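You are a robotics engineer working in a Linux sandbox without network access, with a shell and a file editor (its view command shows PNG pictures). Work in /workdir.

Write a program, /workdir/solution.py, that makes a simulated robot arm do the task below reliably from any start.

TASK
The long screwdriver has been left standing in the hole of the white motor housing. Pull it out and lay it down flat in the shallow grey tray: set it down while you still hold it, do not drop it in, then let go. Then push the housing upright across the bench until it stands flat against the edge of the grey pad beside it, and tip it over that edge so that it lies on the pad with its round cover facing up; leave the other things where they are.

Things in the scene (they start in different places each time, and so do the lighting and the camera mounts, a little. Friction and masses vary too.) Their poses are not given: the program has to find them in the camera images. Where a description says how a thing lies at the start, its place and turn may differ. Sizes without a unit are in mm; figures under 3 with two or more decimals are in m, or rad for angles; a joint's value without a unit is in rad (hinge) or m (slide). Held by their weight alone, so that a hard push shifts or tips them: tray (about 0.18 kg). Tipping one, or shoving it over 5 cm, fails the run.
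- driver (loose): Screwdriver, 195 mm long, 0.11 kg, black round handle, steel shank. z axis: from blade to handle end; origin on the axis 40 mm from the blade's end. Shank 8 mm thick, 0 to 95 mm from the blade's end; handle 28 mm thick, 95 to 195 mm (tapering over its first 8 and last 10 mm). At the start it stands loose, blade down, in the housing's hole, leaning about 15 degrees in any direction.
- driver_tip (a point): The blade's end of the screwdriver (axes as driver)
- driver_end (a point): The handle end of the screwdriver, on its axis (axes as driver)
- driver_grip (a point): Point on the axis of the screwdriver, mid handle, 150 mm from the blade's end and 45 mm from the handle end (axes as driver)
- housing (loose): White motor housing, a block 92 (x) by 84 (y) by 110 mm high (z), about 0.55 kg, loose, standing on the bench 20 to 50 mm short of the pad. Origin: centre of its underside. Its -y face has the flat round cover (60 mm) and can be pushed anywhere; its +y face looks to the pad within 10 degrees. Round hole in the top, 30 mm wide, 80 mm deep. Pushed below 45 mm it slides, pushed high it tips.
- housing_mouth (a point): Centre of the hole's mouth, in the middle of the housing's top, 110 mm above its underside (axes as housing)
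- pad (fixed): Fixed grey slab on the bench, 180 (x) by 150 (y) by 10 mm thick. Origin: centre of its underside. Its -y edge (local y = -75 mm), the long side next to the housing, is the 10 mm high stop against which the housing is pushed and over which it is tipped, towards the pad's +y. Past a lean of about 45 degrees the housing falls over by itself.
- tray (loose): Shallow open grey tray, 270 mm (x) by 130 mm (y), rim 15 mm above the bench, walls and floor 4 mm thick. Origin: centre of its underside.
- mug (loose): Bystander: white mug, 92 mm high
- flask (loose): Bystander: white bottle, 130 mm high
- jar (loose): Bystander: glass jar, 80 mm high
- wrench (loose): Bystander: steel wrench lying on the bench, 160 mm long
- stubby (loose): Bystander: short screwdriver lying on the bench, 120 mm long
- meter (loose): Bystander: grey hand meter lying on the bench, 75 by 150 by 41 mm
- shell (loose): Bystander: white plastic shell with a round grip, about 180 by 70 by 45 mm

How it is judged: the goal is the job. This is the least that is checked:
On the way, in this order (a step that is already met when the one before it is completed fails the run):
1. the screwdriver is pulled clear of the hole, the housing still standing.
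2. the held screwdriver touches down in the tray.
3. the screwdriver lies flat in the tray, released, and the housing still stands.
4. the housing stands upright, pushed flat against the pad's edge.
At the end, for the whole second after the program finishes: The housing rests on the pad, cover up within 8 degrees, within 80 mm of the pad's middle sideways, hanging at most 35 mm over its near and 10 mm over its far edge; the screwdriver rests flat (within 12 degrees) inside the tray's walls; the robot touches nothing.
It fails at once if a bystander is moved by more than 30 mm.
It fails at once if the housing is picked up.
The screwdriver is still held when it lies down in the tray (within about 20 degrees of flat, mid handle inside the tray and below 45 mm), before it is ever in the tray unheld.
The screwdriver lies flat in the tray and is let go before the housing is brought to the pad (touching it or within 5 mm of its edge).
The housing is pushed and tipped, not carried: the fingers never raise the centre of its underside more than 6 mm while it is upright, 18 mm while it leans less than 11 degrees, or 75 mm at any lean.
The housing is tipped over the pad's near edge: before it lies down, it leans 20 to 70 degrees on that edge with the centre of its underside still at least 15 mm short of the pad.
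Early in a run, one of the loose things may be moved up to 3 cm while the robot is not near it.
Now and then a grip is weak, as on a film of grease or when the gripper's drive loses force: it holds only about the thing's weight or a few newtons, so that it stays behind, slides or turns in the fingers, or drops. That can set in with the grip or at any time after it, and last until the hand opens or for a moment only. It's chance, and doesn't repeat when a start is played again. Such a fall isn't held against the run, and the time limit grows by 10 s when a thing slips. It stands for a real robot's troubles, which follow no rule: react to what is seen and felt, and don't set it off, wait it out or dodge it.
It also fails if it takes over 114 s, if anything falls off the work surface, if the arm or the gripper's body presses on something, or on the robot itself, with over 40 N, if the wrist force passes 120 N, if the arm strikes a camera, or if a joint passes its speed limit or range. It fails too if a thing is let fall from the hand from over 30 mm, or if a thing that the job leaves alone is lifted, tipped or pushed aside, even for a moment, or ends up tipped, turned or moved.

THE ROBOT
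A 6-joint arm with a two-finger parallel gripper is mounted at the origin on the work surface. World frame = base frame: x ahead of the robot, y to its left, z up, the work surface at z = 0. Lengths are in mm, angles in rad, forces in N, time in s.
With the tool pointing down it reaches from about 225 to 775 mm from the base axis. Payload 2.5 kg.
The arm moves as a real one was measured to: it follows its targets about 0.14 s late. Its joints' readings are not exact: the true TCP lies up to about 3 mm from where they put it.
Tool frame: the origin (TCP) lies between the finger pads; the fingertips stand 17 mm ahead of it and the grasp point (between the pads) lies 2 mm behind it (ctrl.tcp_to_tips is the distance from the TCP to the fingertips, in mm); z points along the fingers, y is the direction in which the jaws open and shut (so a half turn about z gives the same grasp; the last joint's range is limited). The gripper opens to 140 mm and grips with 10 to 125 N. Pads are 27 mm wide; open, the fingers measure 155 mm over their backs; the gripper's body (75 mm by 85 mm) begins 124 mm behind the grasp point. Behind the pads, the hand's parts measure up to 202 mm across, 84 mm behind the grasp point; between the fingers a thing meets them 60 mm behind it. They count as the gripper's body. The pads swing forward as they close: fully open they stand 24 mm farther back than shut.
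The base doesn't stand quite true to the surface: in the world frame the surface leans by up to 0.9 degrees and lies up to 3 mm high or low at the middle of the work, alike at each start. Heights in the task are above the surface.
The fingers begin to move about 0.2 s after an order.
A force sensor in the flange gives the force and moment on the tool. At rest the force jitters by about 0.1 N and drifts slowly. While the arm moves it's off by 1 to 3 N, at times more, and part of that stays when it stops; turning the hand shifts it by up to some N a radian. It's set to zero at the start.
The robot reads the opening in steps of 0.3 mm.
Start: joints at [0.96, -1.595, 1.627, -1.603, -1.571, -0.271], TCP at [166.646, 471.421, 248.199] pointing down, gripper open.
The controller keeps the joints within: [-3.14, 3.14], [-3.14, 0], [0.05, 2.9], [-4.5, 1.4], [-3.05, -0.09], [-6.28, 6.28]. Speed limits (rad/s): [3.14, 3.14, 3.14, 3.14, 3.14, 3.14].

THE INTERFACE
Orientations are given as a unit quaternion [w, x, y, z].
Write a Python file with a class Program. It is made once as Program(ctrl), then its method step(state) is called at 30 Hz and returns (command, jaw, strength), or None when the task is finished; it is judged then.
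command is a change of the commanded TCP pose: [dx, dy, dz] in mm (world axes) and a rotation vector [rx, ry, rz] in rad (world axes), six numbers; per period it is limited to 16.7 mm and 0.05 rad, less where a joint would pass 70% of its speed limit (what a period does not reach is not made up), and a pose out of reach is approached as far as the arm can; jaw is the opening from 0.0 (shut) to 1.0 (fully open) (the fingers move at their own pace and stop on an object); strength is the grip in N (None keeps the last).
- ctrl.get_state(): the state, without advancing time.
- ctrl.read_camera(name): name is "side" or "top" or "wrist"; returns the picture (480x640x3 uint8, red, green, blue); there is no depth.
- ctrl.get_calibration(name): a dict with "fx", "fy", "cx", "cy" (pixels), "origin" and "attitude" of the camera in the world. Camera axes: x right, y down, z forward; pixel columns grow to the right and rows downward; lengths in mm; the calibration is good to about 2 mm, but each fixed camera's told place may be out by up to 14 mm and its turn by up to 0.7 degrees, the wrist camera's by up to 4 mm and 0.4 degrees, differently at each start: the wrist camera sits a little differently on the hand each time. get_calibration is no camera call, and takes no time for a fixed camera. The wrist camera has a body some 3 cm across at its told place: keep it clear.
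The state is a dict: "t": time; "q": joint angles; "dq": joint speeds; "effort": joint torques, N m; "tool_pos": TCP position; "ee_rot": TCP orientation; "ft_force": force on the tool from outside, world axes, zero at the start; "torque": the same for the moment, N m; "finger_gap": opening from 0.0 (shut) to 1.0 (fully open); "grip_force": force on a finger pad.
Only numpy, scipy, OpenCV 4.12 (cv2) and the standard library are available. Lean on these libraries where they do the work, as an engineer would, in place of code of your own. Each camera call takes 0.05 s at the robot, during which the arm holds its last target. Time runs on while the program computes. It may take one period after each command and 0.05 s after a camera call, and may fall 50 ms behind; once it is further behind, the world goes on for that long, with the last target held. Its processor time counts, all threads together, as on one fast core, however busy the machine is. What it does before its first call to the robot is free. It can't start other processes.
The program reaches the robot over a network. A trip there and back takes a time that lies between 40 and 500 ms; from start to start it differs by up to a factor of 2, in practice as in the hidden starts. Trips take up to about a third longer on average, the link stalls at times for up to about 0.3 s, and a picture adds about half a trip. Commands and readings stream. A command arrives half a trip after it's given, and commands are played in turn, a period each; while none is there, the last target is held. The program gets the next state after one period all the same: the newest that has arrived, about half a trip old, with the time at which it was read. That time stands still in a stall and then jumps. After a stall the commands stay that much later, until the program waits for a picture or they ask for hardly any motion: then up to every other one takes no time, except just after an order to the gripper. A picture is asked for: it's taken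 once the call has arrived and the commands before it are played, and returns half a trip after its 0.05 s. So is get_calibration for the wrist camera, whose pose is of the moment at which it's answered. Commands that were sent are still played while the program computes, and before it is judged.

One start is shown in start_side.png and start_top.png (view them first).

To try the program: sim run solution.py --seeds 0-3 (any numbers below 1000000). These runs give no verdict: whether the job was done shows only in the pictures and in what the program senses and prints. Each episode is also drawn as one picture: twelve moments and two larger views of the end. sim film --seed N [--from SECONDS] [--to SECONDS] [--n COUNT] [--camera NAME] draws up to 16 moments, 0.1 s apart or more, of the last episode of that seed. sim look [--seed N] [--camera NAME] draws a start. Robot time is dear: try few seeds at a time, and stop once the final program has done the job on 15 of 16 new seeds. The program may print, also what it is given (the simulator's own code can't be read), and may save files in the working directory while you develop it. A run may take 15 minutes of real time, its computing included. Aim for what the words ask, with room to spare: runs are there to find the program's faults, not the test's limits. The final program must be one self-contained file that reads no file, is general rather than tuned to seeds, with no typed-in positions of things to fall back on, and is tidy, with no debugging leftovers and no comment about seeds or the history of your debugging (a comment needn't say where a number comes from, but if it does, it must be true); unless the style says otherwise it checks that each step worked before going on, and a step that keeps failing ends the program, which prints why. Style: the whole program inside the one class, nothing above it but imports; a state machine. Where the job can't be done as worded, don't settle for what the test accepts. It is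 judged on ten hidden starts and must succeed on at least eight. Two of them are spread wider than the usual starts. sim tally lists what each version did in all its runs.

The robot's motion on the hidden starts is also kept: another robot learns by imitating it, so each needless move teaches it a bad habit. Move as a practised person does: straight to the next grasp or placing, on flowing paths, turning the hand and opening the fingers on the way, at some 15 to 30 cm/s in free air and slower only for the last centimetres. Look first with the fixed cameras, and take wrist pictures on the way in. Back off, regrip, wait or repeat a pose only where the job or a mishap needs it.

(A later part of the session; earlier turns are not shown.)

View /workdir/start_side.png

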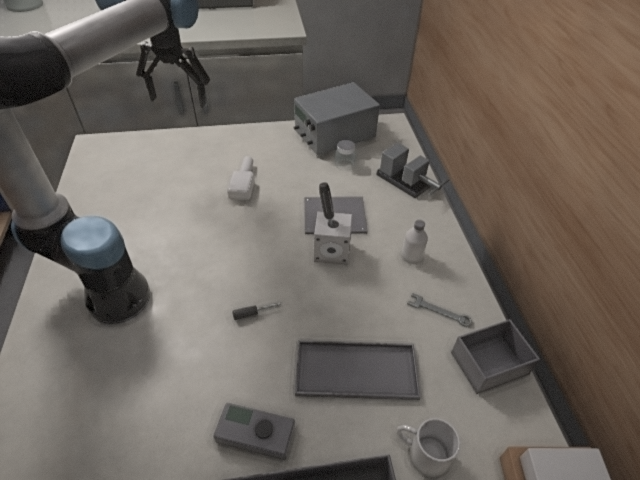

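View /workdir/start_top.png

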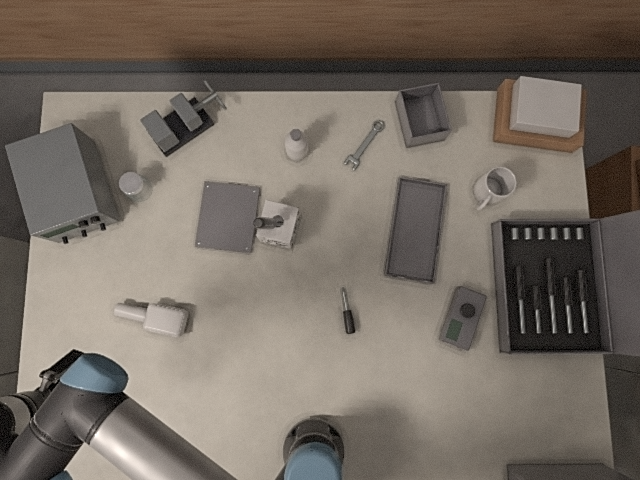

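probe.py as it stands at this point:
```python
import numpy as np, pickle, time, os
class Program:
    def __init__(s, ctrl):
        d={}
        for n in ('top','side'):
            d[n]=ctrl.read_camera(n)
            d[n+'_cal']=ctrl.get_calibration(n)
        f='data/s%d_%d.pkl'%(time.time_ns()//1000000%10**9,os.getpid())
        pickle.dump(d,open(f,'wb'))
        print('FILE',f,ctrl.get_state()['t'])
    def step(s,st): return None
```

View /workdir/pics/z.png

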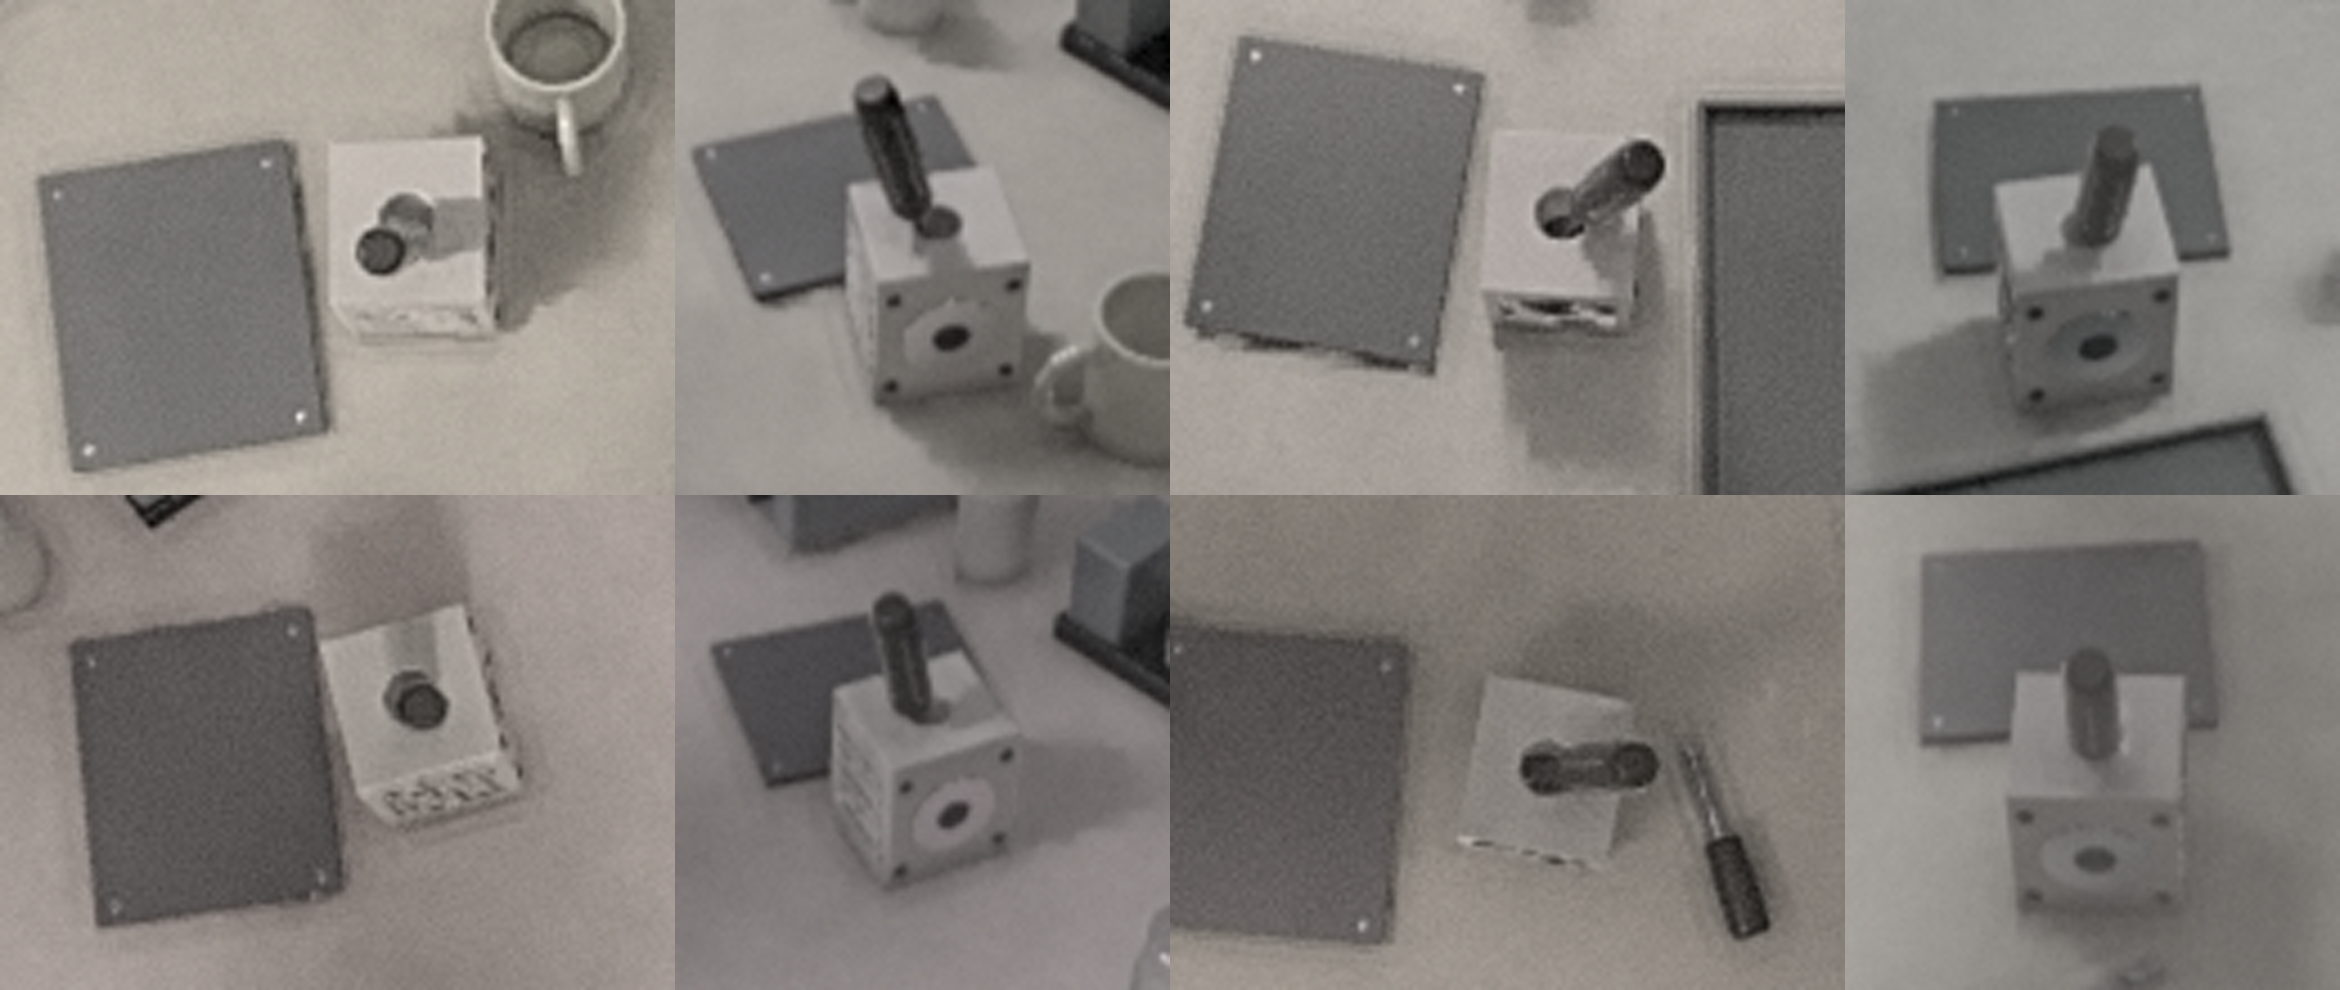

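```bash
cd /workdir; cat > kin.py <<'E'
import numpy as np
from scipy.spatial.transform import Rotation as Rot
d=[162.5,0,0,133.3,99.7,99.6+227];a=[0,-425,-392.2,0,0,0];al=[np.pi/2,0,0,np.pi/2,-np.pi/2,0]
def frames(q):
    T=np.diag([-1.,-1,1,1]);o=[]
    for i in range(6):
        c,s,ca,sa=np.cos(q[i]),np.sin(q[i]),np.cos(al[i]),np.sin(al[i])
        T=T@np.array([[c,-s*ca,s*sa,a[i]*c],[s,c*ca,-c*sa,a[i]*s],[0,sa,ca,d[i]],[0,0,0,1]]);o.append(T)
    return o
q0=np.array([0.9597,-1.5945,1.6272,-1.6035,-1.5708,-0.2713])
R0=Rot.from_quat([0,0.81648,0.57737,0],scalar_first=True).as_matrix()
X=frames(q0)[-1][:3,:3].T@R0
def fk(q):
    T=frames(q)[-1];return T[:3,3],T[:3,:3]@X
def ik(p,R,q):
    q=q.copy()
    for _ in range(60):
        F=[np.diag([-1.,-1,1,1])]+frames(q);pp,RR=fk(q)
        J=np.array([np.r_[np.cross(f[:3,2],pp-f[:3,3])/300,f[:3,2]] for f in F[:6]]).T
        e=np.r_[(p-pp)/300,Rot.from_matrix(R@RR.T).as_rotvec()]
        if np.abs(e).max()<1e-6:break
        dq=np.linalg.solve(J.T@J+1e-5*np.eye(6),J.T@e);q+=dq*min(1,.2/np.abs(dq).max())
    return q
def hand(az,tilt):
    return (Rot.from_euler('z',az,degrees=True)*Rot.from_euler('y',-tilt,degrees=True)).as_matrix()@np.diag([1.,-1,-1])
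if __name__=='__main__':
    np.set_printoptions(precision=2,suppress=True,linewidth=200)
    print(fk(q0),X)
    for h in [(450,-20),(450,200),(650,-20),(650,200),(550,100)]:
      for az in(-25,-40):
        for tilt in (50,80):
            R=hand(az,tilt);p=np.r_[h,160.]-100*R[:,2]
            q=ik(p,R,q0);F=frames(q);print(h,az,tilt,q,F[2][:3,3].round(),F[3][:3,3].round(),F[4][:3,3].round())
    for p in[(480,-150),(700,-380),(700,-150)]:
        R=hand(0,-25);q=ik(np.r_[p,20.],R,q0);print(p,q,fk(q)[0])
E
python3 kin.py
cat > c.py <<'E'
import pickle,cv2,numpy as np,time
from scipy.spatial.transform import Rotation as Rot
def find(img,c,size,z):
    K=np.array([[c['fx'],0,c['cx']],[0,c['fy'],c['cy']],[0,0,1]]);R=Rot.from_quat(c['attitude'],scalar_first=True).as_matrix()
    g=np.log(cv2.GaussianBlur(cv2.cvtColor(img,cv2.COLOR_RGB2GRAY).astype(np.float32),(0,0),1.0)+10)
    res=4.;n=240;best=(-9,)
    a,b=int(round(size[0]/2/res)),int(round(size[1]/2/res))
    for yaw in np.radians(np.arange(-48,49,3)):
        A=Rot.from_euler('z',yaw).as_matrix();ex,ey=A[:,0]*res,A[:,1]*res;o=np.array([550,0,z])-(ex+ey)*n/2
        H=K@R.T@np.c_[ex,ey,o-c['origin']]
        w=cv2.warpPerspective(g,H,(n,n),flags=cv2.INTER_LINEAR|cv2.WARP_INVERSE_MAP,borderMode=cv2.BORDER_REPLICATE)
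        gx=cv2.blur(np.tanh(cv2.Sobel(w,-1,1,0)/.6),(1,2*b-1));gy=cv2.blur(np.tanh(cv2.Sobel(w,-1,0,1)/.6),(2*a-1,1))
        S=np.array([np.roll(gx,-a,1),-np.roll(gx,a,1),np.roll(gy,-b,0),-np.roll(gy,b,0)])
        s=S.mean(0)*.7+S.min(0)*.3;j,i=np.unravel_index(s.argmax(),s.shape)
        if s[j,i]>best[0]:
            best=(s[j,i],*(o+i*ex+j*ey)[:2],np.degrees(yaw))
    return np.array(best)
np.set_printoptions(precision=2,suppress=True,linewidth=200)
for s in range(24):
    D=pickle.load(open(f'data/start{s}.pkl','rb'));t=time.time()
    print(s,*[find(D[c],D[c+'_cal'],sz,z) for sz,z in(((180,150),8),((270,130),12)) for c in('top','side')],round(time.time()-t,2))
E
python3 c.py
```

```text
(array([167.16, 470.94, 247.96]), array([[ 0.33,  0.94, -0.  ],
       [ 0.94, -0.33, -0.  ],
       [ 0.  ,  0.  , -1.  ]])) [[-0.  1. -0.]
 [-1. -0.  0.]
 [ 0.  0.  1.]]
(450, -20) -25 50 [-0.1  -2.37  2.63 -2.67 -1.82  0.22] [ 74.  -8. 360.] [ 88. 125. 360.] [154. 118. 434.]
(450, -20) -25 80 [ 0.27 -0.81  2.94 -5.04 -2.26  0.15] [ 83.  23. 137.] [ 48. 152. 137.] [ 69. 158. 234.]
(450, -20) -40 50 [ 0.26 -2.06  2.48 -2.6  -2.25  0.74] [154.  40. 378.] [120. 169. 378.] [200. 190. 434.]
(450, -20) -40 80 [ 0.6  -1.11  2.67 -4.12 -2.82  0.56] [158. 109. 151.] [ 83. 219. 151.] [128. 250. 234.]
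(450, 200) -25 50 [ 0.78 -1.79  2.27 -2.45 -2.37  1.04] [182. 179. 396.] [ 88. 274. 396.] [154. 338. 434.]
(450, 200) -25 80 [ 1.03 -1.2   2.46 -3.35 -2.94  1.05] [140. 235. 185.] [ 25. 303. 185.] [ 69. 378. 234.]
(450, 200) -40 50 [ 0.82 -1.62  2.04 -2.05 -2.44  1.49] [229. 246. 428.] [132. 337. 428.] [200. 410. 434.]
(450, 200) -40 80 [ 1.03 -1.3   2.07 -1.62 -2.91  2.3 ] [203. 337. 300.] [ 89. 406. 300.] [128. 470. 234.]
(650, -20) -25 50 [-0.04 -1.66  2.28 -3.02 -1.87  0.26] [281. -12. 360.] [287. 121. 360.] [354. 118. 434.]
(650, -20) -25 80 [ 0.09 -1.03  2.49 -4.4  -2.09  0.1 ] [261.  23. 136.] [249. 156. 136.] [269. 158. 234.]
(650, -20) -40 50 [ 0.14 -1.53  2.11 -2.83 -2.18  0.62] [341.  47. 372.] [323. 179. 372.] [400. 190. 434.]
(650, -20) -40 80 [ 0.32 -0.97  2.23 -4.08 -2.57  0.28] [340. 114. 140.] [298. 240. 140.] [328. 250. 234.]
(650, 200) -25 50 [ 0.49 -1.44  1.99 -2.75 -2.23  0.7 ] [345. 182. 376.] [282. 300. 376.] [354. 338. 434.]
(650, 200) -25 80 [ 0.66 -0.93  2.1  -3.94 -2.64  0.33] [323. 250. 141.] [241. 356. 141.] [269. 378. 234.]
(650, 200) -40 50 [ 0.56 -1.31  1.76 -2.37 -2.39  1.11] [392. 247. 400.] [320. 360. 400.] [400. 410. 434.]
(650, 200) -40 80 [ 0.73 -0.9   1.89 -3.24 -2.91  0.87] [359. 319. 171.] [271. 419. 171.] [328. 470. 234.]
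(550, 100) -25 50 [ 0.36 -1.78  2.34 -2.82 -2.15  0.58] [229.  86. 370.] [182. 211. 370.] [254. 238. 434.]
(550, 100) -25 80 [ 0.6  -1.04  2.49 -4.25 -2.58  0.29] [218. 149. 140.] [142. 259. 140.] [169. 278. 234.]
(550, 100) -40 50 [ 0.49 -1.62  2.14 -2.51 -2.36  1.01] [282. 150. 394.] [219. 267. 394.] [300. 310. 434.]
(550, 100) -40 80 [ 0.71 -1.06  2.28 -3.54 -2.9   0.8 ] [259. 221. 166.] [173. 323. 166.] [228. 370. 234.]
(480, -150) [-0.45 -1.12  1.62 -1.68 -1.76 -0.41] [ 480. -150.   20.]
(700, -380) [-0.57 -0.22 -0.02 -0.96 -1.8  -0.53] [ 681.89 -368.39   15.07]
(700, -150) [-0.33 -0.57  0.65 -1.24 -1.71 -0.3 ] [ 700. -150.   20.]
0 [  0.78 588.97 265.36   9.  ] [   0.66  862.69 -286.61    9.  ] [   0.91  590.64 -179.86    9.  ] [   0.77  572.61 -183.31   12.  ] 0.3
1 [  0.89 486.41 350.37   9.  ] [   0.72  295.22 -398.31  -36.  ] [   0.98  610.04 -303.39    6.  ] [   0.94  618.2  -342.75    6.  ] 0.27
2 [   0.62  892.45 -346.7     9.  ] [   0.65  888.51 -274.12    6.  ] [   0.94  578.63 -310.71    6.  ] [   0.85  577.8  -302.75    6.  ] 0.27
3 [  0.58 851.86 362.   -33.  ] [   0.7   878.33 -294.16   12.  ] [   0.88  569.09 -282.2    12.  ] [   0.81  572.17 -277.45   12.  ] 0.26
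4 [  0.91 596.21 347.51   9.  ] [   0.67  865.77 -292.75   12.  ] [   0.97  618.29 -156.64    3.  ] [   0.68  619.69 -165.62    6.  ] 0.28
5 [  0.94 553.97 134.11 -12.  ] [   0.66  873.91 -280.79    9.  ] [   0.96  464.64 -247.67  -12.  ] [   0.59  467.72 -252.41  -12.  ] 0.28
6 [  0.81 664.34 118.18  -3.  ] [   0.72  885.14 -274.96    9.  ] [   0.94  615.86 -313.56    9.  ] [   0.82  622.51 -304.4     9.  ] 0.28
7 [  0.56 581.05 144.93  -9.  ] [   0.7   871.93 -283.26   12.  ] [   0.97  513.39 -142.11    3.  ] [   0.71  505.19 -138.54    3.  ] 0.28
8 [  0.67 475.72 285.8    6.  ] [  0.66 467.32 266.34   9.  ] [   0.94  570.88 -289.49   -3.  ] [   0.91  566.05 -305.26   -3.  ] 0.27
9 [  0.67 516.13 322.23   6.  ] [   0.62  860.66 -277.04    6.  ] [   0.88  538.71 -107.41   -6.  ] [   0.66  514.42 -108.88   -6.  ] 0.28
10 [  0.78 435.61 110.14  -3.  ] [   0.62  869.43 -271.52   12.  ] [   0.94  503.36 -319.23    9.  ] [   0.6   502.11 -311.32    9.  ] 0.26
11 [  0.84 501.26 165.68   3.  ] [   0.66  317.57 -394.77  -36.  ] [   0.95  576.77 -329.85   -3.  ] [   0.79  600.74 -331.11   -3.  ] 0.27
12 [  0.62 643.97 243.51  -6.  ] [  0.69 623.24 237.65  -6.  ] [   0.53  579.81 -186.7     3.  ] [   0.89  570.91 -198.9     6.  ] 0.36
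13 [   0.59  894.48 -331.63   12.  ] [   0.69  865.48 -284.58    6.  ] [   0.89  564.14 -265.1    -3.  ] [  0.5  927.14 335.1  -21.  ] 0.32
14 [   0.77  860.19 -285.75   12.  ] [  0.82 524.14 271.39  -9.  ] [   0.79  527.71 -299.17   12.  ] [   0.97  525.4  -325.46   15.  ] 0.32
15 [  0.73 468.63 304.48  -9.  ] [   0.65  272.57 -381.86  -36.  ] [   0.7   605.44 -259.63    6.  ] [   0.91  598.32 -268.42    6.  ] 0.32
16 [  0.7  619.68 242.04  -6.  ] [  0.67 630.89 244.1   -3.  ] [   0.57  486.53 -201.6    12.  ] [   0.94  502.07 -207.48   15.  ] 0.29
17 [  0.92 650.88 166.95  -3.  ] [  0.8  658.03 150.55  -3.  ] [   0.97  520.34 -312.67  -12.  ] [   0.8   531.84 -335.56  -12.  ] 0.32
18 [  0.84 605.42 237.76 -15.  ] [  0.71 603.23 250.41 -12.  ] [   0.98  638.   -156.      0.  ] [   0.5   438.71 -480.76  -30.  ] 0.28
19 [  0.85 639.33  99.46  -3.  ] [  0.73 638.    84.     0.  ] [   0.73  577.86 -292.18  -12.  ] [   0.79  573.85 -312.83  -15.  ] 0.29
20 [  0.79 502.73 137.71   3.  ] [  0.74 507.14 129.94   3.  ] [   0.73  503.82 -265.08  -15.  ] [   0.97  509.1  -269.38  -12.  ] 0.28
21 [  0.56 566.35 150.53   6.  ] [   0.71  856.52 -306.98   12.  ] [   0.95  556.14 -336.63  -12.  ] [   0.64  534.67 -360.7   -12.  ] 0.33
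22 [   0.65  868.94 -326.12    9.  ] [   0.71  869.96 -281.41    9.  ] [   0.97  520.92 -161.85   -6.  ] [   0.46  521.76 -153.89   -6.  ] 0.28
23 [   0.74  854.16 -316.05   15.  ] [  0.73 832.84 379.01 -45.  ] [   0.86  489.1  -321.25   -3.  ] [   0.68  476.7  -328.61   -3.  ] 0.29
```

```bash
cd /workdir; cat > c.py <<'E'
import pickle,cv2,numpy as np,time
from scipy.spatial.transform import Rotation as Rot
def find(img,c,size,z):
    K=np.array([[c['fx'],0,c['cx']],[0,c['fy'],c['cy']],[0,0,1]]);R=Rot.from_quat(c['attitude'],scalar_first=True).as_matrix()
    g=np.log(cv2.GaussianBlur(cv2.cvtColor(img,cv2.COLOR_RGB2GRAY).astype(np.float32),(0,0),1.2)+10)
    res=4.;n=280;best=(-9,)
    a,b=int(round(size[0]/2/res)),int(round(size[1]/2/res))
    for yaw in np.radians(np.arange(-48,49,4)):
        A=Rot.from_euler('z',yaw).as_matrix();ex,ey=A[:,0]*res,A[:,1]*res;o=np.array([500,0,z])-(ex+ey)*n/2
        H=K@R.T@np.c_[ex,ey,o-c['origin']]
        w=cv2.warpPerspective(g,H,(n,n),flags=cv2.INTER_LINEAR|cv2.WARP_INVERSE_MAP,borderMode=cv2.BORDER_REPLICATE)
        dx=np.tanh((np.roll(w,-2,1)-np.roll(w,2,1))/.15);dy=np.tanh((np.roll(w,-2,0)-np.roll(w,2,0))/.15)
        gx=cv2.blur(dx,(1,2*b-1));gy=cv2.blur(dy,(2*a-1,1))
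        S=np.array([np.roll(gx,-a,1),-np.roll(gx,a,1),np.roll(gy,-b,0),-np.roll(gy,b,0)])
        s=S.mean(0)*.7+S.min(0)*.3-cv2.blur(dx*dx+dy*dy,(2*a-11,2*b-11));j,i=np.unravel_index(s.argmax(),s.shape)
        if s[j,i]>best[0]:
            best=(s[j,i],*(o+i*ex+j*ey)[:2],np.degrees(yaw))
    return np.array(best)
if __name__=='__main__':
  np.set_printoptions(precision=2,suppress=True,linewidth=200)
  for s in range(24):
    D=pickle.load(open(f'data/start{s}.pkl','rb'));t=time.time()
    print(s,*[find(D[c],D[c+'_cal'],sz,z) for sz,z in(((180,150),8),((270,130),12)) for c in('top','side')],round(time.time()-t,2))
E
python3 c.py
(sed -n '/^import/p;/^from/p;/^def find/,/return np.array(best)/p' c.py; cat <<'E'
import os
def hand(az,tilt):
    return Rot.from_euler('z',az,degrees=True)*Rot.from_euler('y',-tilt,degrees=True)*Rot.from_quat([1,0,0,0])
class Program:
    def __init__(s,c):
        s.c=c;s.g=s.run();s.D=[]
    def step(s,st):
        s.st=st
        return next(s.g,None)
    def move(s,p,R,jaw):
        w=(R*s.R.inv()).as_rotvec();d=p-s.p
        n=int(30*1.57*max(np.linalg.norm(d)/300,np.linalg.norm(w)/1.2,.3))
        for k in np.diff(.5-.5*np.cos(np.linspace(0,np.pi,n+1))): yield np.r_[d*k,w*k],jaw,40
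        s.p,s.R=p,R
        for k in range(6): yield np.zeros(6),jaw,40
    def pic(s,n,tag):
        im=s.c.read_camera(n);st=s.c.get_state();cal=s.c.get_calibration(n)
        s.D.append(dict(tag=tag,name=n,img=im,st=st,cal=cal,cmd=(s.p,s.R.as_matrix())));return im,cal
    def run(s):
        s.p=s.st['tool_pos'];s.R=Rot.from_quat(s.st['ee_rot'],scalar_first=True)
        im,cal=s.pic('top','start');s.pic('side','start')
        pad=find(im,cal,(180,150),8);tray=find(im,cal,(270,130),12)
        A=Rot.from_euler('z',pad[3],degrees=True)
        h=np.r_[pad[1:3],0]+A.apply([0,-152,0])
        psi=np.degrees(np.arctan2(h[1],h[0]))-70
        R=hand(psi+180,-38)
        yield from s.move(h+[0,0,190]-R.apply([0,0,120]),R,1.)
        s.pic('wrist','look')
        yield from s.move(h+[0,0,330],hand(psi+140,-10),.5)
        R=hand(tray[3],38)
        yield from s.move(np.r_[tray[1]-35,tray[2],100],R,.2)
        s.pic('wrist','tray');s.pic('top','tray');s.pic('side','tray')
        R=hand(pad[3]-90,-12)
        yield from s.move(h+A.apply([0,-130,190]),R,0.)
        s.pic('wrist','push');s.pic('top','push');s.pic('side','push')
        R=hand(pad[3]+90,12)
        yield from s.move(h+A.apply([0,-130,190]),R,0.)
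        s.pic('wrist','push2')
        f='data/e%d_%d.pkl'%(time.time_ns()//1000000%10**9,os.getpid());pickle.dump(s.D,open(f,'wb'));print('FILE',f)
E
) > probe2.py
cat > ren.py <<'E'
import re,os,sys
t=open('o.txt').read()
for blk in re.split(r'(?m)^(?=seed \d+:)',t):
    m=re.match(r'seed (\d+):.*?FILE (\S+)',blk,re.S)
    if m and os.path.exists(m[2]): os.rename(m[2],f'data/{sys.argv[1]}{m[1]}.pkl')
E
```

```text
0 [  0.94 588.28 262.84   8.  ] [   0.49 1027.4   418.67   -8.  ] [   0.94  589.54 -177.26    8.  ] [   0.86  575.96 -184.23   12.  ] 0.36
1 [  0.96 487.22 349.62   8.  ] [  0.4  640.27 596.34  36.  ] [   0.96  609.55 -305.1     4.  ] [   0.89  616.88 -343.07    8.  ] 0.36
2 [  0.72 641.75 306.86  -4.  ] [   0.41 1039.28 -417.      8.  ] [   0.95  577.91 -311.32    4.  ] [   0.82  581.34 -303.06    4.  ] 0.38
3 [  0.79 456.81 273.65   4.  ] [   0.38  481.17 -556.04   -4.  ] [   0.95  567.7  -280.04   12.  ] [   0.67  571.62 -279.21   12.  ] 0.37
4 [  0.96 596.39 348.81   8.  ] [   0.51 1027.96 -422.64    8.  ] [   0.97  615.19 -156.35    4.  ] [   0.97  620.01 -168.04    4.  ] 0.41
5 [  0.97 557.33 135.03 -12.  ] [   0.52 1031.92 -422.08    8.  ] [   0.96  468.   -246.74  -12.  ] [   0.79  467.17 -250.65  -12.  ] 0.41
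6 [  0.92 664.83 120.8   -4.  ] [  0.44 760.39 677.55  28.  ] [   0.96  612.99 -315.34    8.  ] [   0.9   623.2  -301.79    8.  ] 0.38
7 [  0.87 580.57 142.17  -8.  ] [   0.48 1030.81 -414.16    8.  ] [   0.95  512.   -140.      0.  ] [   0.8   505.5  -135.95    4.  ] 0.39
8 [  0.88 476.32 283.46   8.  ] [  0.47 462.7  265.39   8.  ] [   0.96  567.97 -289.45   -4.  ] [   0.95  564.   -304.      0.  ] 0.44
9 [  0.88 513.59 321.73   4.  ] [   0.44 1026.29 -410.75    8.  ] [   0.94  537.58 -106.26   -8.  ] [   0.71  512.42 -109.13   -4.  ] 0.39
10 [  0.88 435.43 108.77  -4.  ] [  0.6  -13.77  32.59 -48.  ] [   0.95  500.96 -323.01    8.  ] [   0.77  499.29 -311.13    8.  ] 0.41
11 [  0.95 504.52 164.72   4.  ] [   0.47  649.26 -331.22   -4.  ] [   0.97  577.43 -326.2    -4.  ] [   0.97  597.39 -327.59   -4.  ] 0.36
12 [  0.71 641.28 242.74  -4.  ] [   0.48 1025.73  406.79   -8.  ] [   0.91  577.24 -187.07    4.  ] [   0.93  568.   -196.45    8.  ] 0.46
13 [  0.78 606.24 296.1   -8.  ] [   0.39  463.34 -548.23   -8.  ] [   0.96  561.67 -264.95   -4.  ] [   0.64  536.89 -275.24   -4.  ] 0.42
14 [  0.89 521.95 299.86  -8.  ] [   0.36  483.29 -333.53   16.  ] [   0.87  527.16 -300.93   12.  ] [   0.95  527.41 -321.32   12.  ] 0.37
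15 [  0.82 466.49 307.66  -8.  ] [   0.53 1031.36  418.12   -8.  ] [   0.83  606.48 -261.21    4.  ] [   0.97  599.06 -269.75    4.  ] 0.36
16 [  0.69 620.   244.     0.  ] [   0.48 1039.28  417.     -8.  ] [   0.81  485.97 -203.36   12.  ] [   0.96  501.3  -207.69   16.  ] 0.39
17 [  0.97 651.94 165.81  -4.  ] [   0.46 1027.96 -422.64    8.  ] [   0.97  519.79 -310.91  -12.  ] [   0.84  527.37 -332.97  -12.  ] 0.39
18 [  0.94 608.   238.76 -12.  ] [  0.58 641.25 649.55  32.  ] [   0.95  636.   -156.      0.  ] [   0.8  632.  -148.     0. ] 0.4
19 [  0.82 640.   100.     0.  ] [   0.47 1039.28  417.     -8.  ] [   0.92  577.31 -290.42  -12.  ] [   0.97  572.32 -313.9   -12.  ] 0.41
20 [  0.93 504.   140.     0.  ] [   0.52 1033.65  405.68   -8.  ] [   0.93  500.72 -265.96  -12.  ] [   0.97  508.54 -267.62  -12.  ] 0.43
21 [  0.77 575.58 152.     8.  ] [   0.42 1025.73  406.79   -8.  ] [   0.97  559.5  -335.71  -12.  ] [   0.83  534.12 -358.94  -12.  ] 0.46
22 [  0.91 454.85 231.67  12.  ] [   0.56  476.   -540.      0.  ] [   0.96  521.86 -160.61   -8.  ] [   0.64  521.32 -153.86   -4.  ] 0.53
23 [  0.82 634.99 134.88 -12.  ] [   0.41  529.27 -326.84   -4.  ] [   0.95  489.37 -324.05   -4.  ] [   0.92  477.12 -327.2    -4.  ] 0.49
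```

```bash
cd /workdir; cat > mont.py <<'E'
import pickle,cv2,numpy as np,sys
pre,seeds,idx=sys.argv[1],sys.argv[2].split(','),[int(i) for i in sys.argv[3].split(',')]
rows=[np.hstack([pickle.load(open(f'data/{pre}{s}.pkl','rb'))[i]['img'][:,:,::-1] for i in idx]) for s in seeds]
cv2.imwrite('pics/m.png',np.vstack(rows))
E
sim run probe2.py --seeds 0,7,10 > o.txt; cat o.txt; python3 ren.py e; python3 mont.py e 0,7,10 2,3,6,9
```

View /workdir/pics/m.png

```text
seed 0: ran (21.22 s, 0.06 s of it while the program computed)
  peaks (forces smoothed over 0.04 s; joint_speed as a share of its limit): {'wrist_N': 1.81, 'joint_speed': 0.43}
  printed:
    FILE data/e216569392_3623.pkl
seed 7: ran (20.2 s, 0.06 s of it while the program computed)
  peaks (forces smoothed over 0.04 s; joint_speed as a share of its limit): {'wrist_N': 1.13, 'joint_speed': 0.39}
  printed:
    FILE data/e216569734_3624.pkl
seed 10: ran (19.2 s, 0.1 s of it while the program computed)
  peaks (forces smoothed over 0.04 s; joint_speed as a share of its limit): {'wrist_N': 2.1, 'joint_speed': 0.43}
  printed:
    FILE data/e216568291_3627.pkl
seed 0 drawn, picture: /workdir/pics/film_29_0.png
seed 7 drawn, picture: /workdir/pics/film_29_7.png
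seed 10 drawn, picture: /workdir/pics/film_29_10.png
3 run
```

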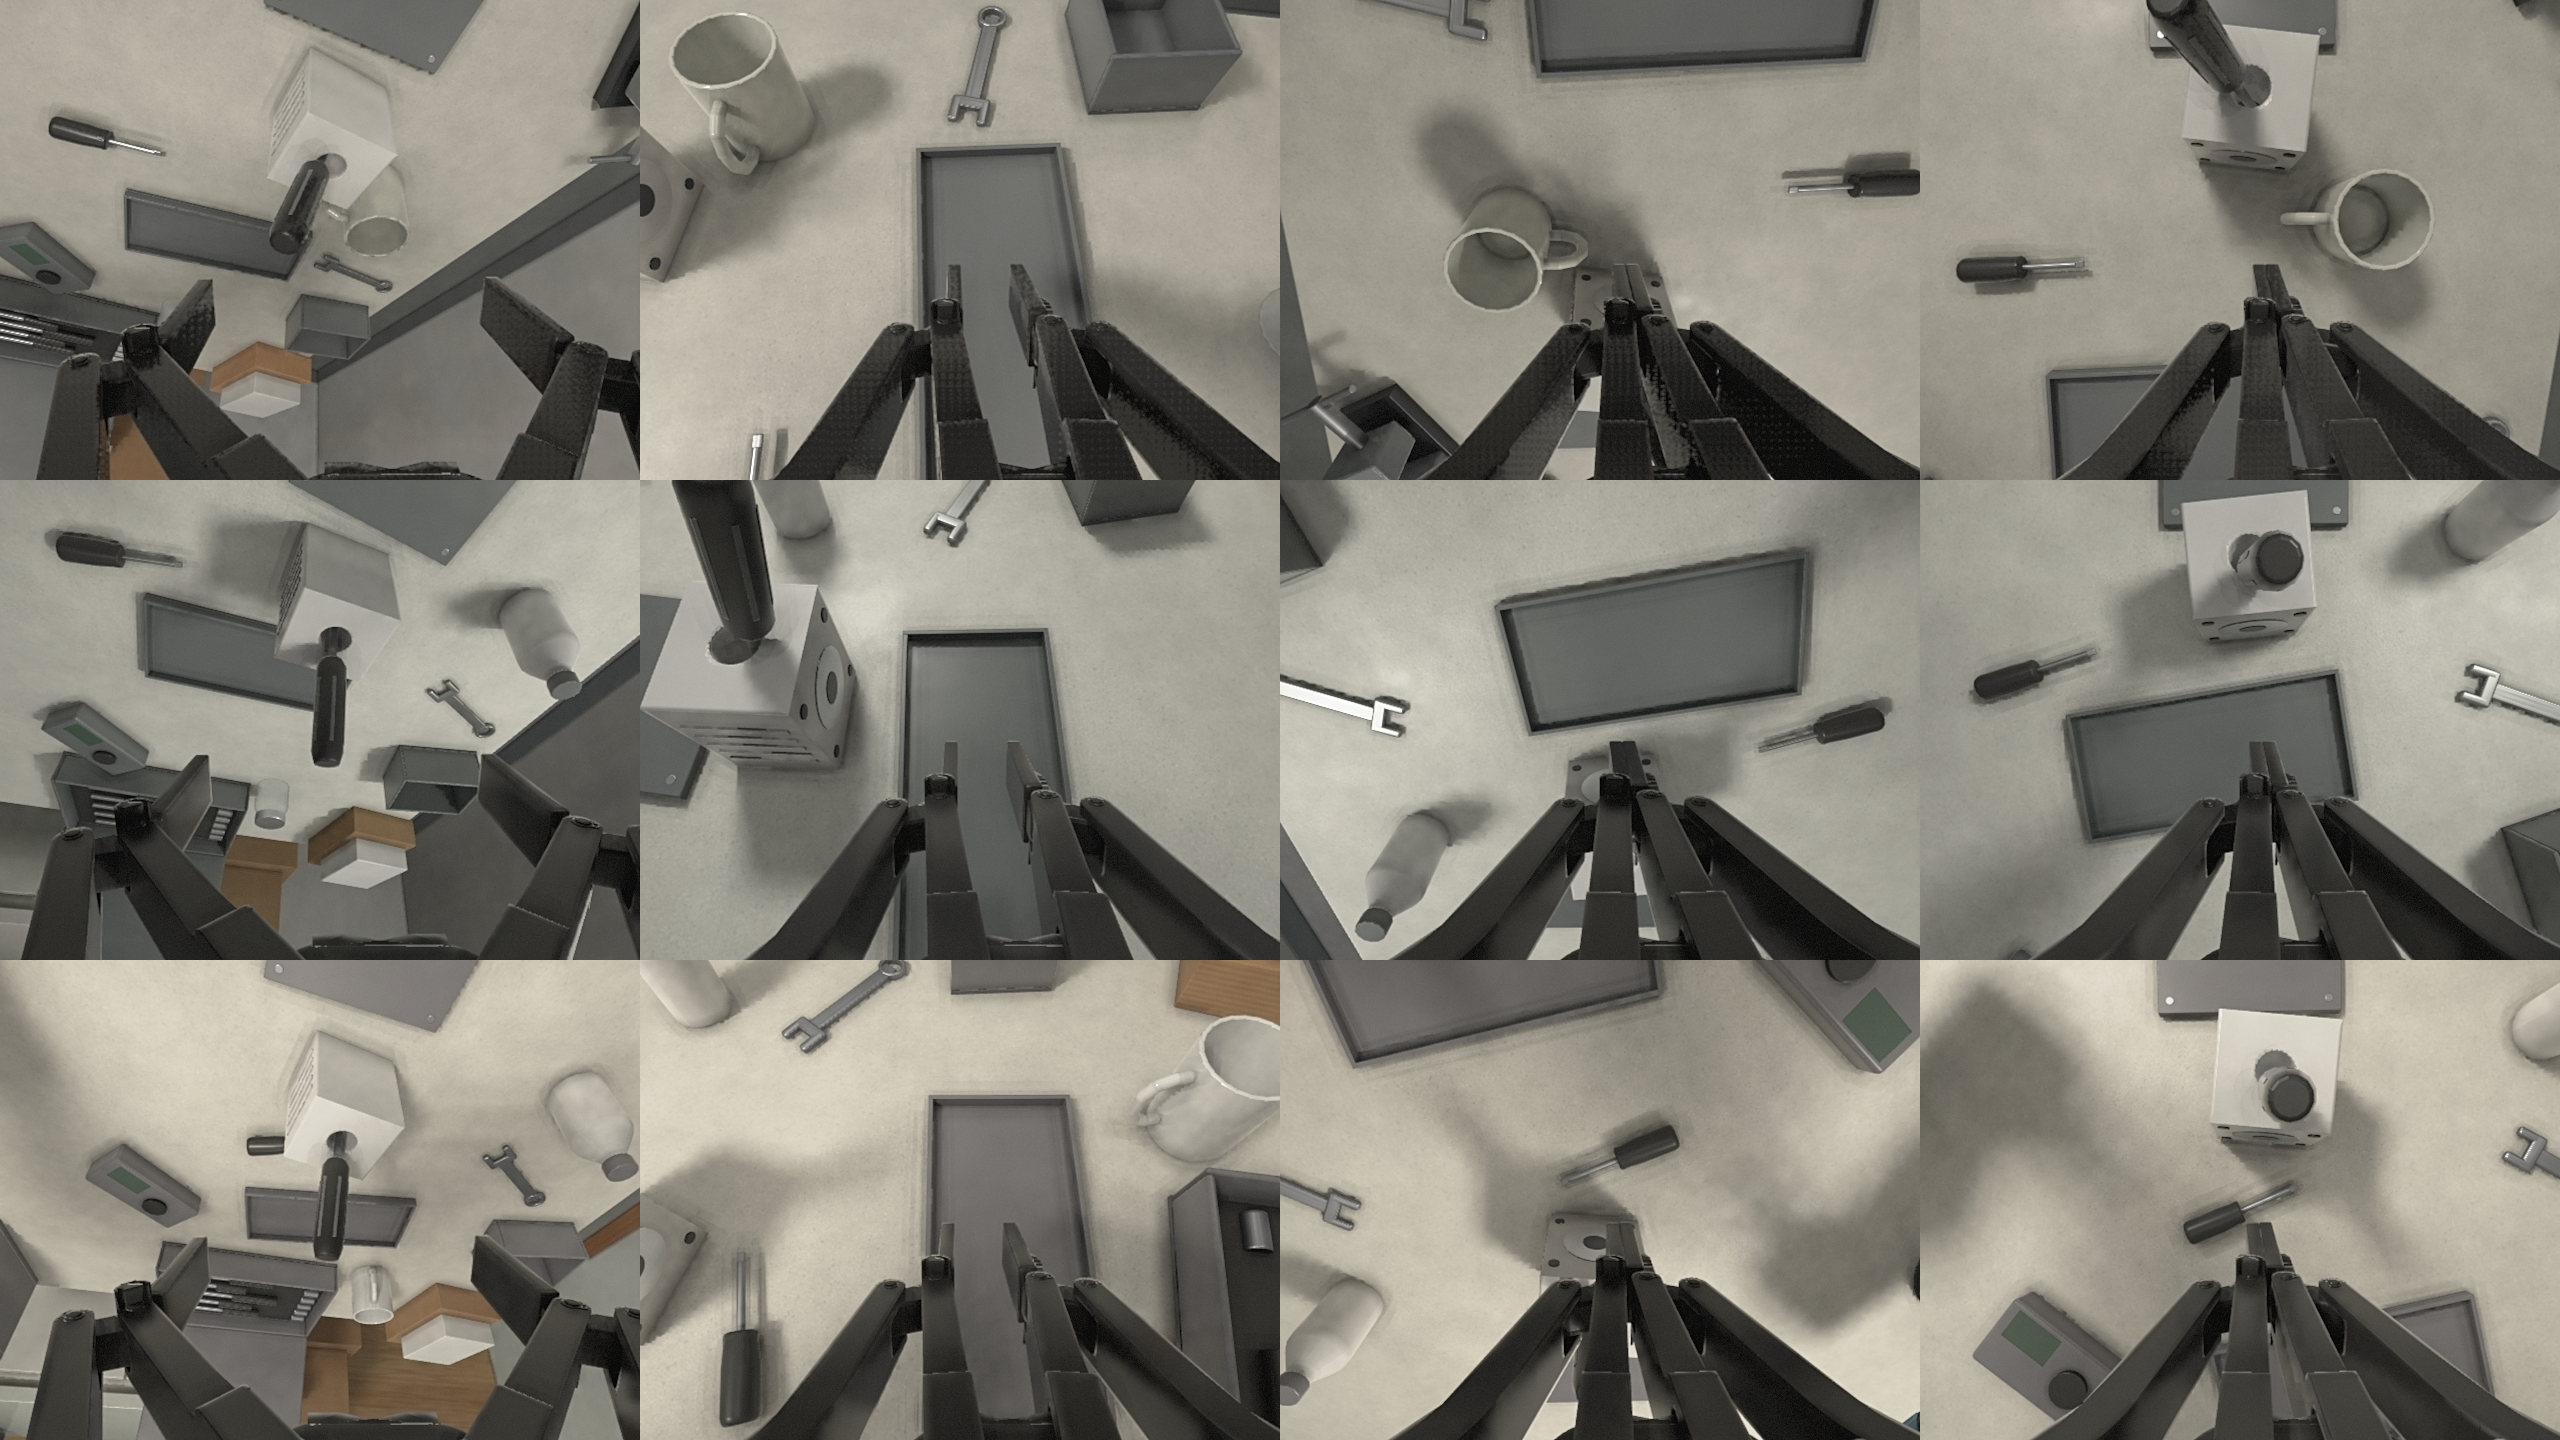

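```bash
cd /workdir; cat > probe.py <<'E'
import numpy as np, pickle, time, os
class Program:
    def __init__(s, ctrl):
        d=[dict(name='wrist',img=ctrl.read_camera('wrist'),st=ctrl.get_state(),cal=ctrl.get_calibration('wrist'))]
        f='data/s%d_%d.pkl'%(time.time_ns()//1000000%10**9,os.getpid())
        pickle.dump(d,open(f,'wb'))
        print('FILE',f)
    def step(s,st): return None
E
sim run probe.py --seeds 0-15 > o.txt; python3 ren.py w
python3 - <<'E'
import pickle,cv2,numpy as np
from scipy.spatial.transform import Rotation as Rot
np.set_printoptions(precision=3,suppress=True,linewidth=200)
for s in (0,7,10):
  for d in pickle.load(open(f'data/e{s}.pkl','rb')):
    if d['name']=='wrist':
        R=Rot.from_quat(d['st']['ee_rot'],scalar_first=True);c=d['cal']
        print(d['tag'],R.inv().apply(c['origin']-d['st']['tool_pos']),(R.inv()*Rot.from_quat(c['attitude'],scalar_first=True)).as_rotvec(),d['st']['tool_pos']-d['cmd'][0],(R.inv()*Rot.from_matrix(d['cmd'][1])).magnitude(),d['st']['ft_force'],d['st']['finger_gap']*140)
D=pickle.load(open('data/e7.pkl','rb'));D0=pickle.load(open('data/e0.pkl','rb'));W=pickle.load(open('data/w3.pkl','rb'))
z=lambda im,x,y,w,h,f:cv2.resize(im[y:y+h,x:x+w,::-1],None,fx=f,fy=f,interpolation=cv2.INTER_CUBIC)
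cv2.imwrite('pics/m.png',np.vstack([np.hstack([z(D[2]['img'],230,30,200,270,3),z(D0[2]['img'],230,10,200,270,3),z(D[3]['img'],30,40,200,270,3)]),z(W[0]['img'],20,250,600,230,3)]))
E
```

View /workdir/pics/m.png

```text
look [  82.387  -15.246 -206.808] [-0.192 -0.193  1.562] [-0.014  0.011 -0.009] 7.585695855827534e-05 [-3.796 -1.758 -3.622] 140.094
tray [  82.355  -15.201 -206.824] [-0.192 -0.193  1.562] [-0.012  0.051  0.005] 0.00033222620037946023 [ 3.163 -3.05   3.167] 28.121999999999996
push [  82.388  -15.237 -206.805] [-0.192 -0.193  1.562] [ 0.018 -0.036 -0.012] 0.0003161675753334607 [  0.694 -10.318  -1.233] 0.0
push2 [  82.405  -15.242 -206.809] [-0.192 -0.193  1.562] [0.007 0.    0.005] 7.707822830220442e-05 [-2.909 -0.076  0.552] 0.0
look [  82.357  -15.232 -206.776] [-0.192 -0.193  1.561] [-0.065  0.045 -0.023] 0.00020304505161792977 [-1.651  1.129 -1.213] 140.094
tray [  82.347  -15.223 -206.813] [-0.192 -0.193  1.562] [-0.002  0.018  0.016] 0.0003240713531432958 [-1.49  -2.435  0.519] 28.121999999999996
push [  82.43   -15.228 -206.83 ] [-0.193 -0.193  1.562] [-0.018 -0.038 -0.061] 0.0009059303812315682 [-3.298 -1.591 -0.415] 0.0
push2 [  82.404  -15.227 -206.806] [-0.192 -0.193  1.562] [-0.001 -0.007  0.002] 0.00022041843371878347 [-0.77  -0.38  -0.013] 0.0
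look [  82.353  -15.243 -206.754] [-0.192 -0.193  1.561] [-0.052  0.074 -0.004] 0.00023334345179004573 [-0.164 -1.312  0.611] 140.094
tray [  82.282  -15.087 -206.774] [-0.192 -0.192  1.562] [-0.078  0.172  0.067] 0.0008219741967073168 [ 1.338  1.219 -0.202] 28.121999999999996
push [  82.393  -15.206 -206.794] [-0.192 -0.193  1.562] [ 0.029 -0.057 -0.011] 0.0005652534889286765 [ 2.662 -0.413 -0.391] 0.0
push2 [  82.395  -15.27  -206.806] [-0.192 -0.193  1.561] [ 0.001 -0.001  0.008] 0.0003391527307232839 [-0.134 -0.856 -0.747] 0.0
```

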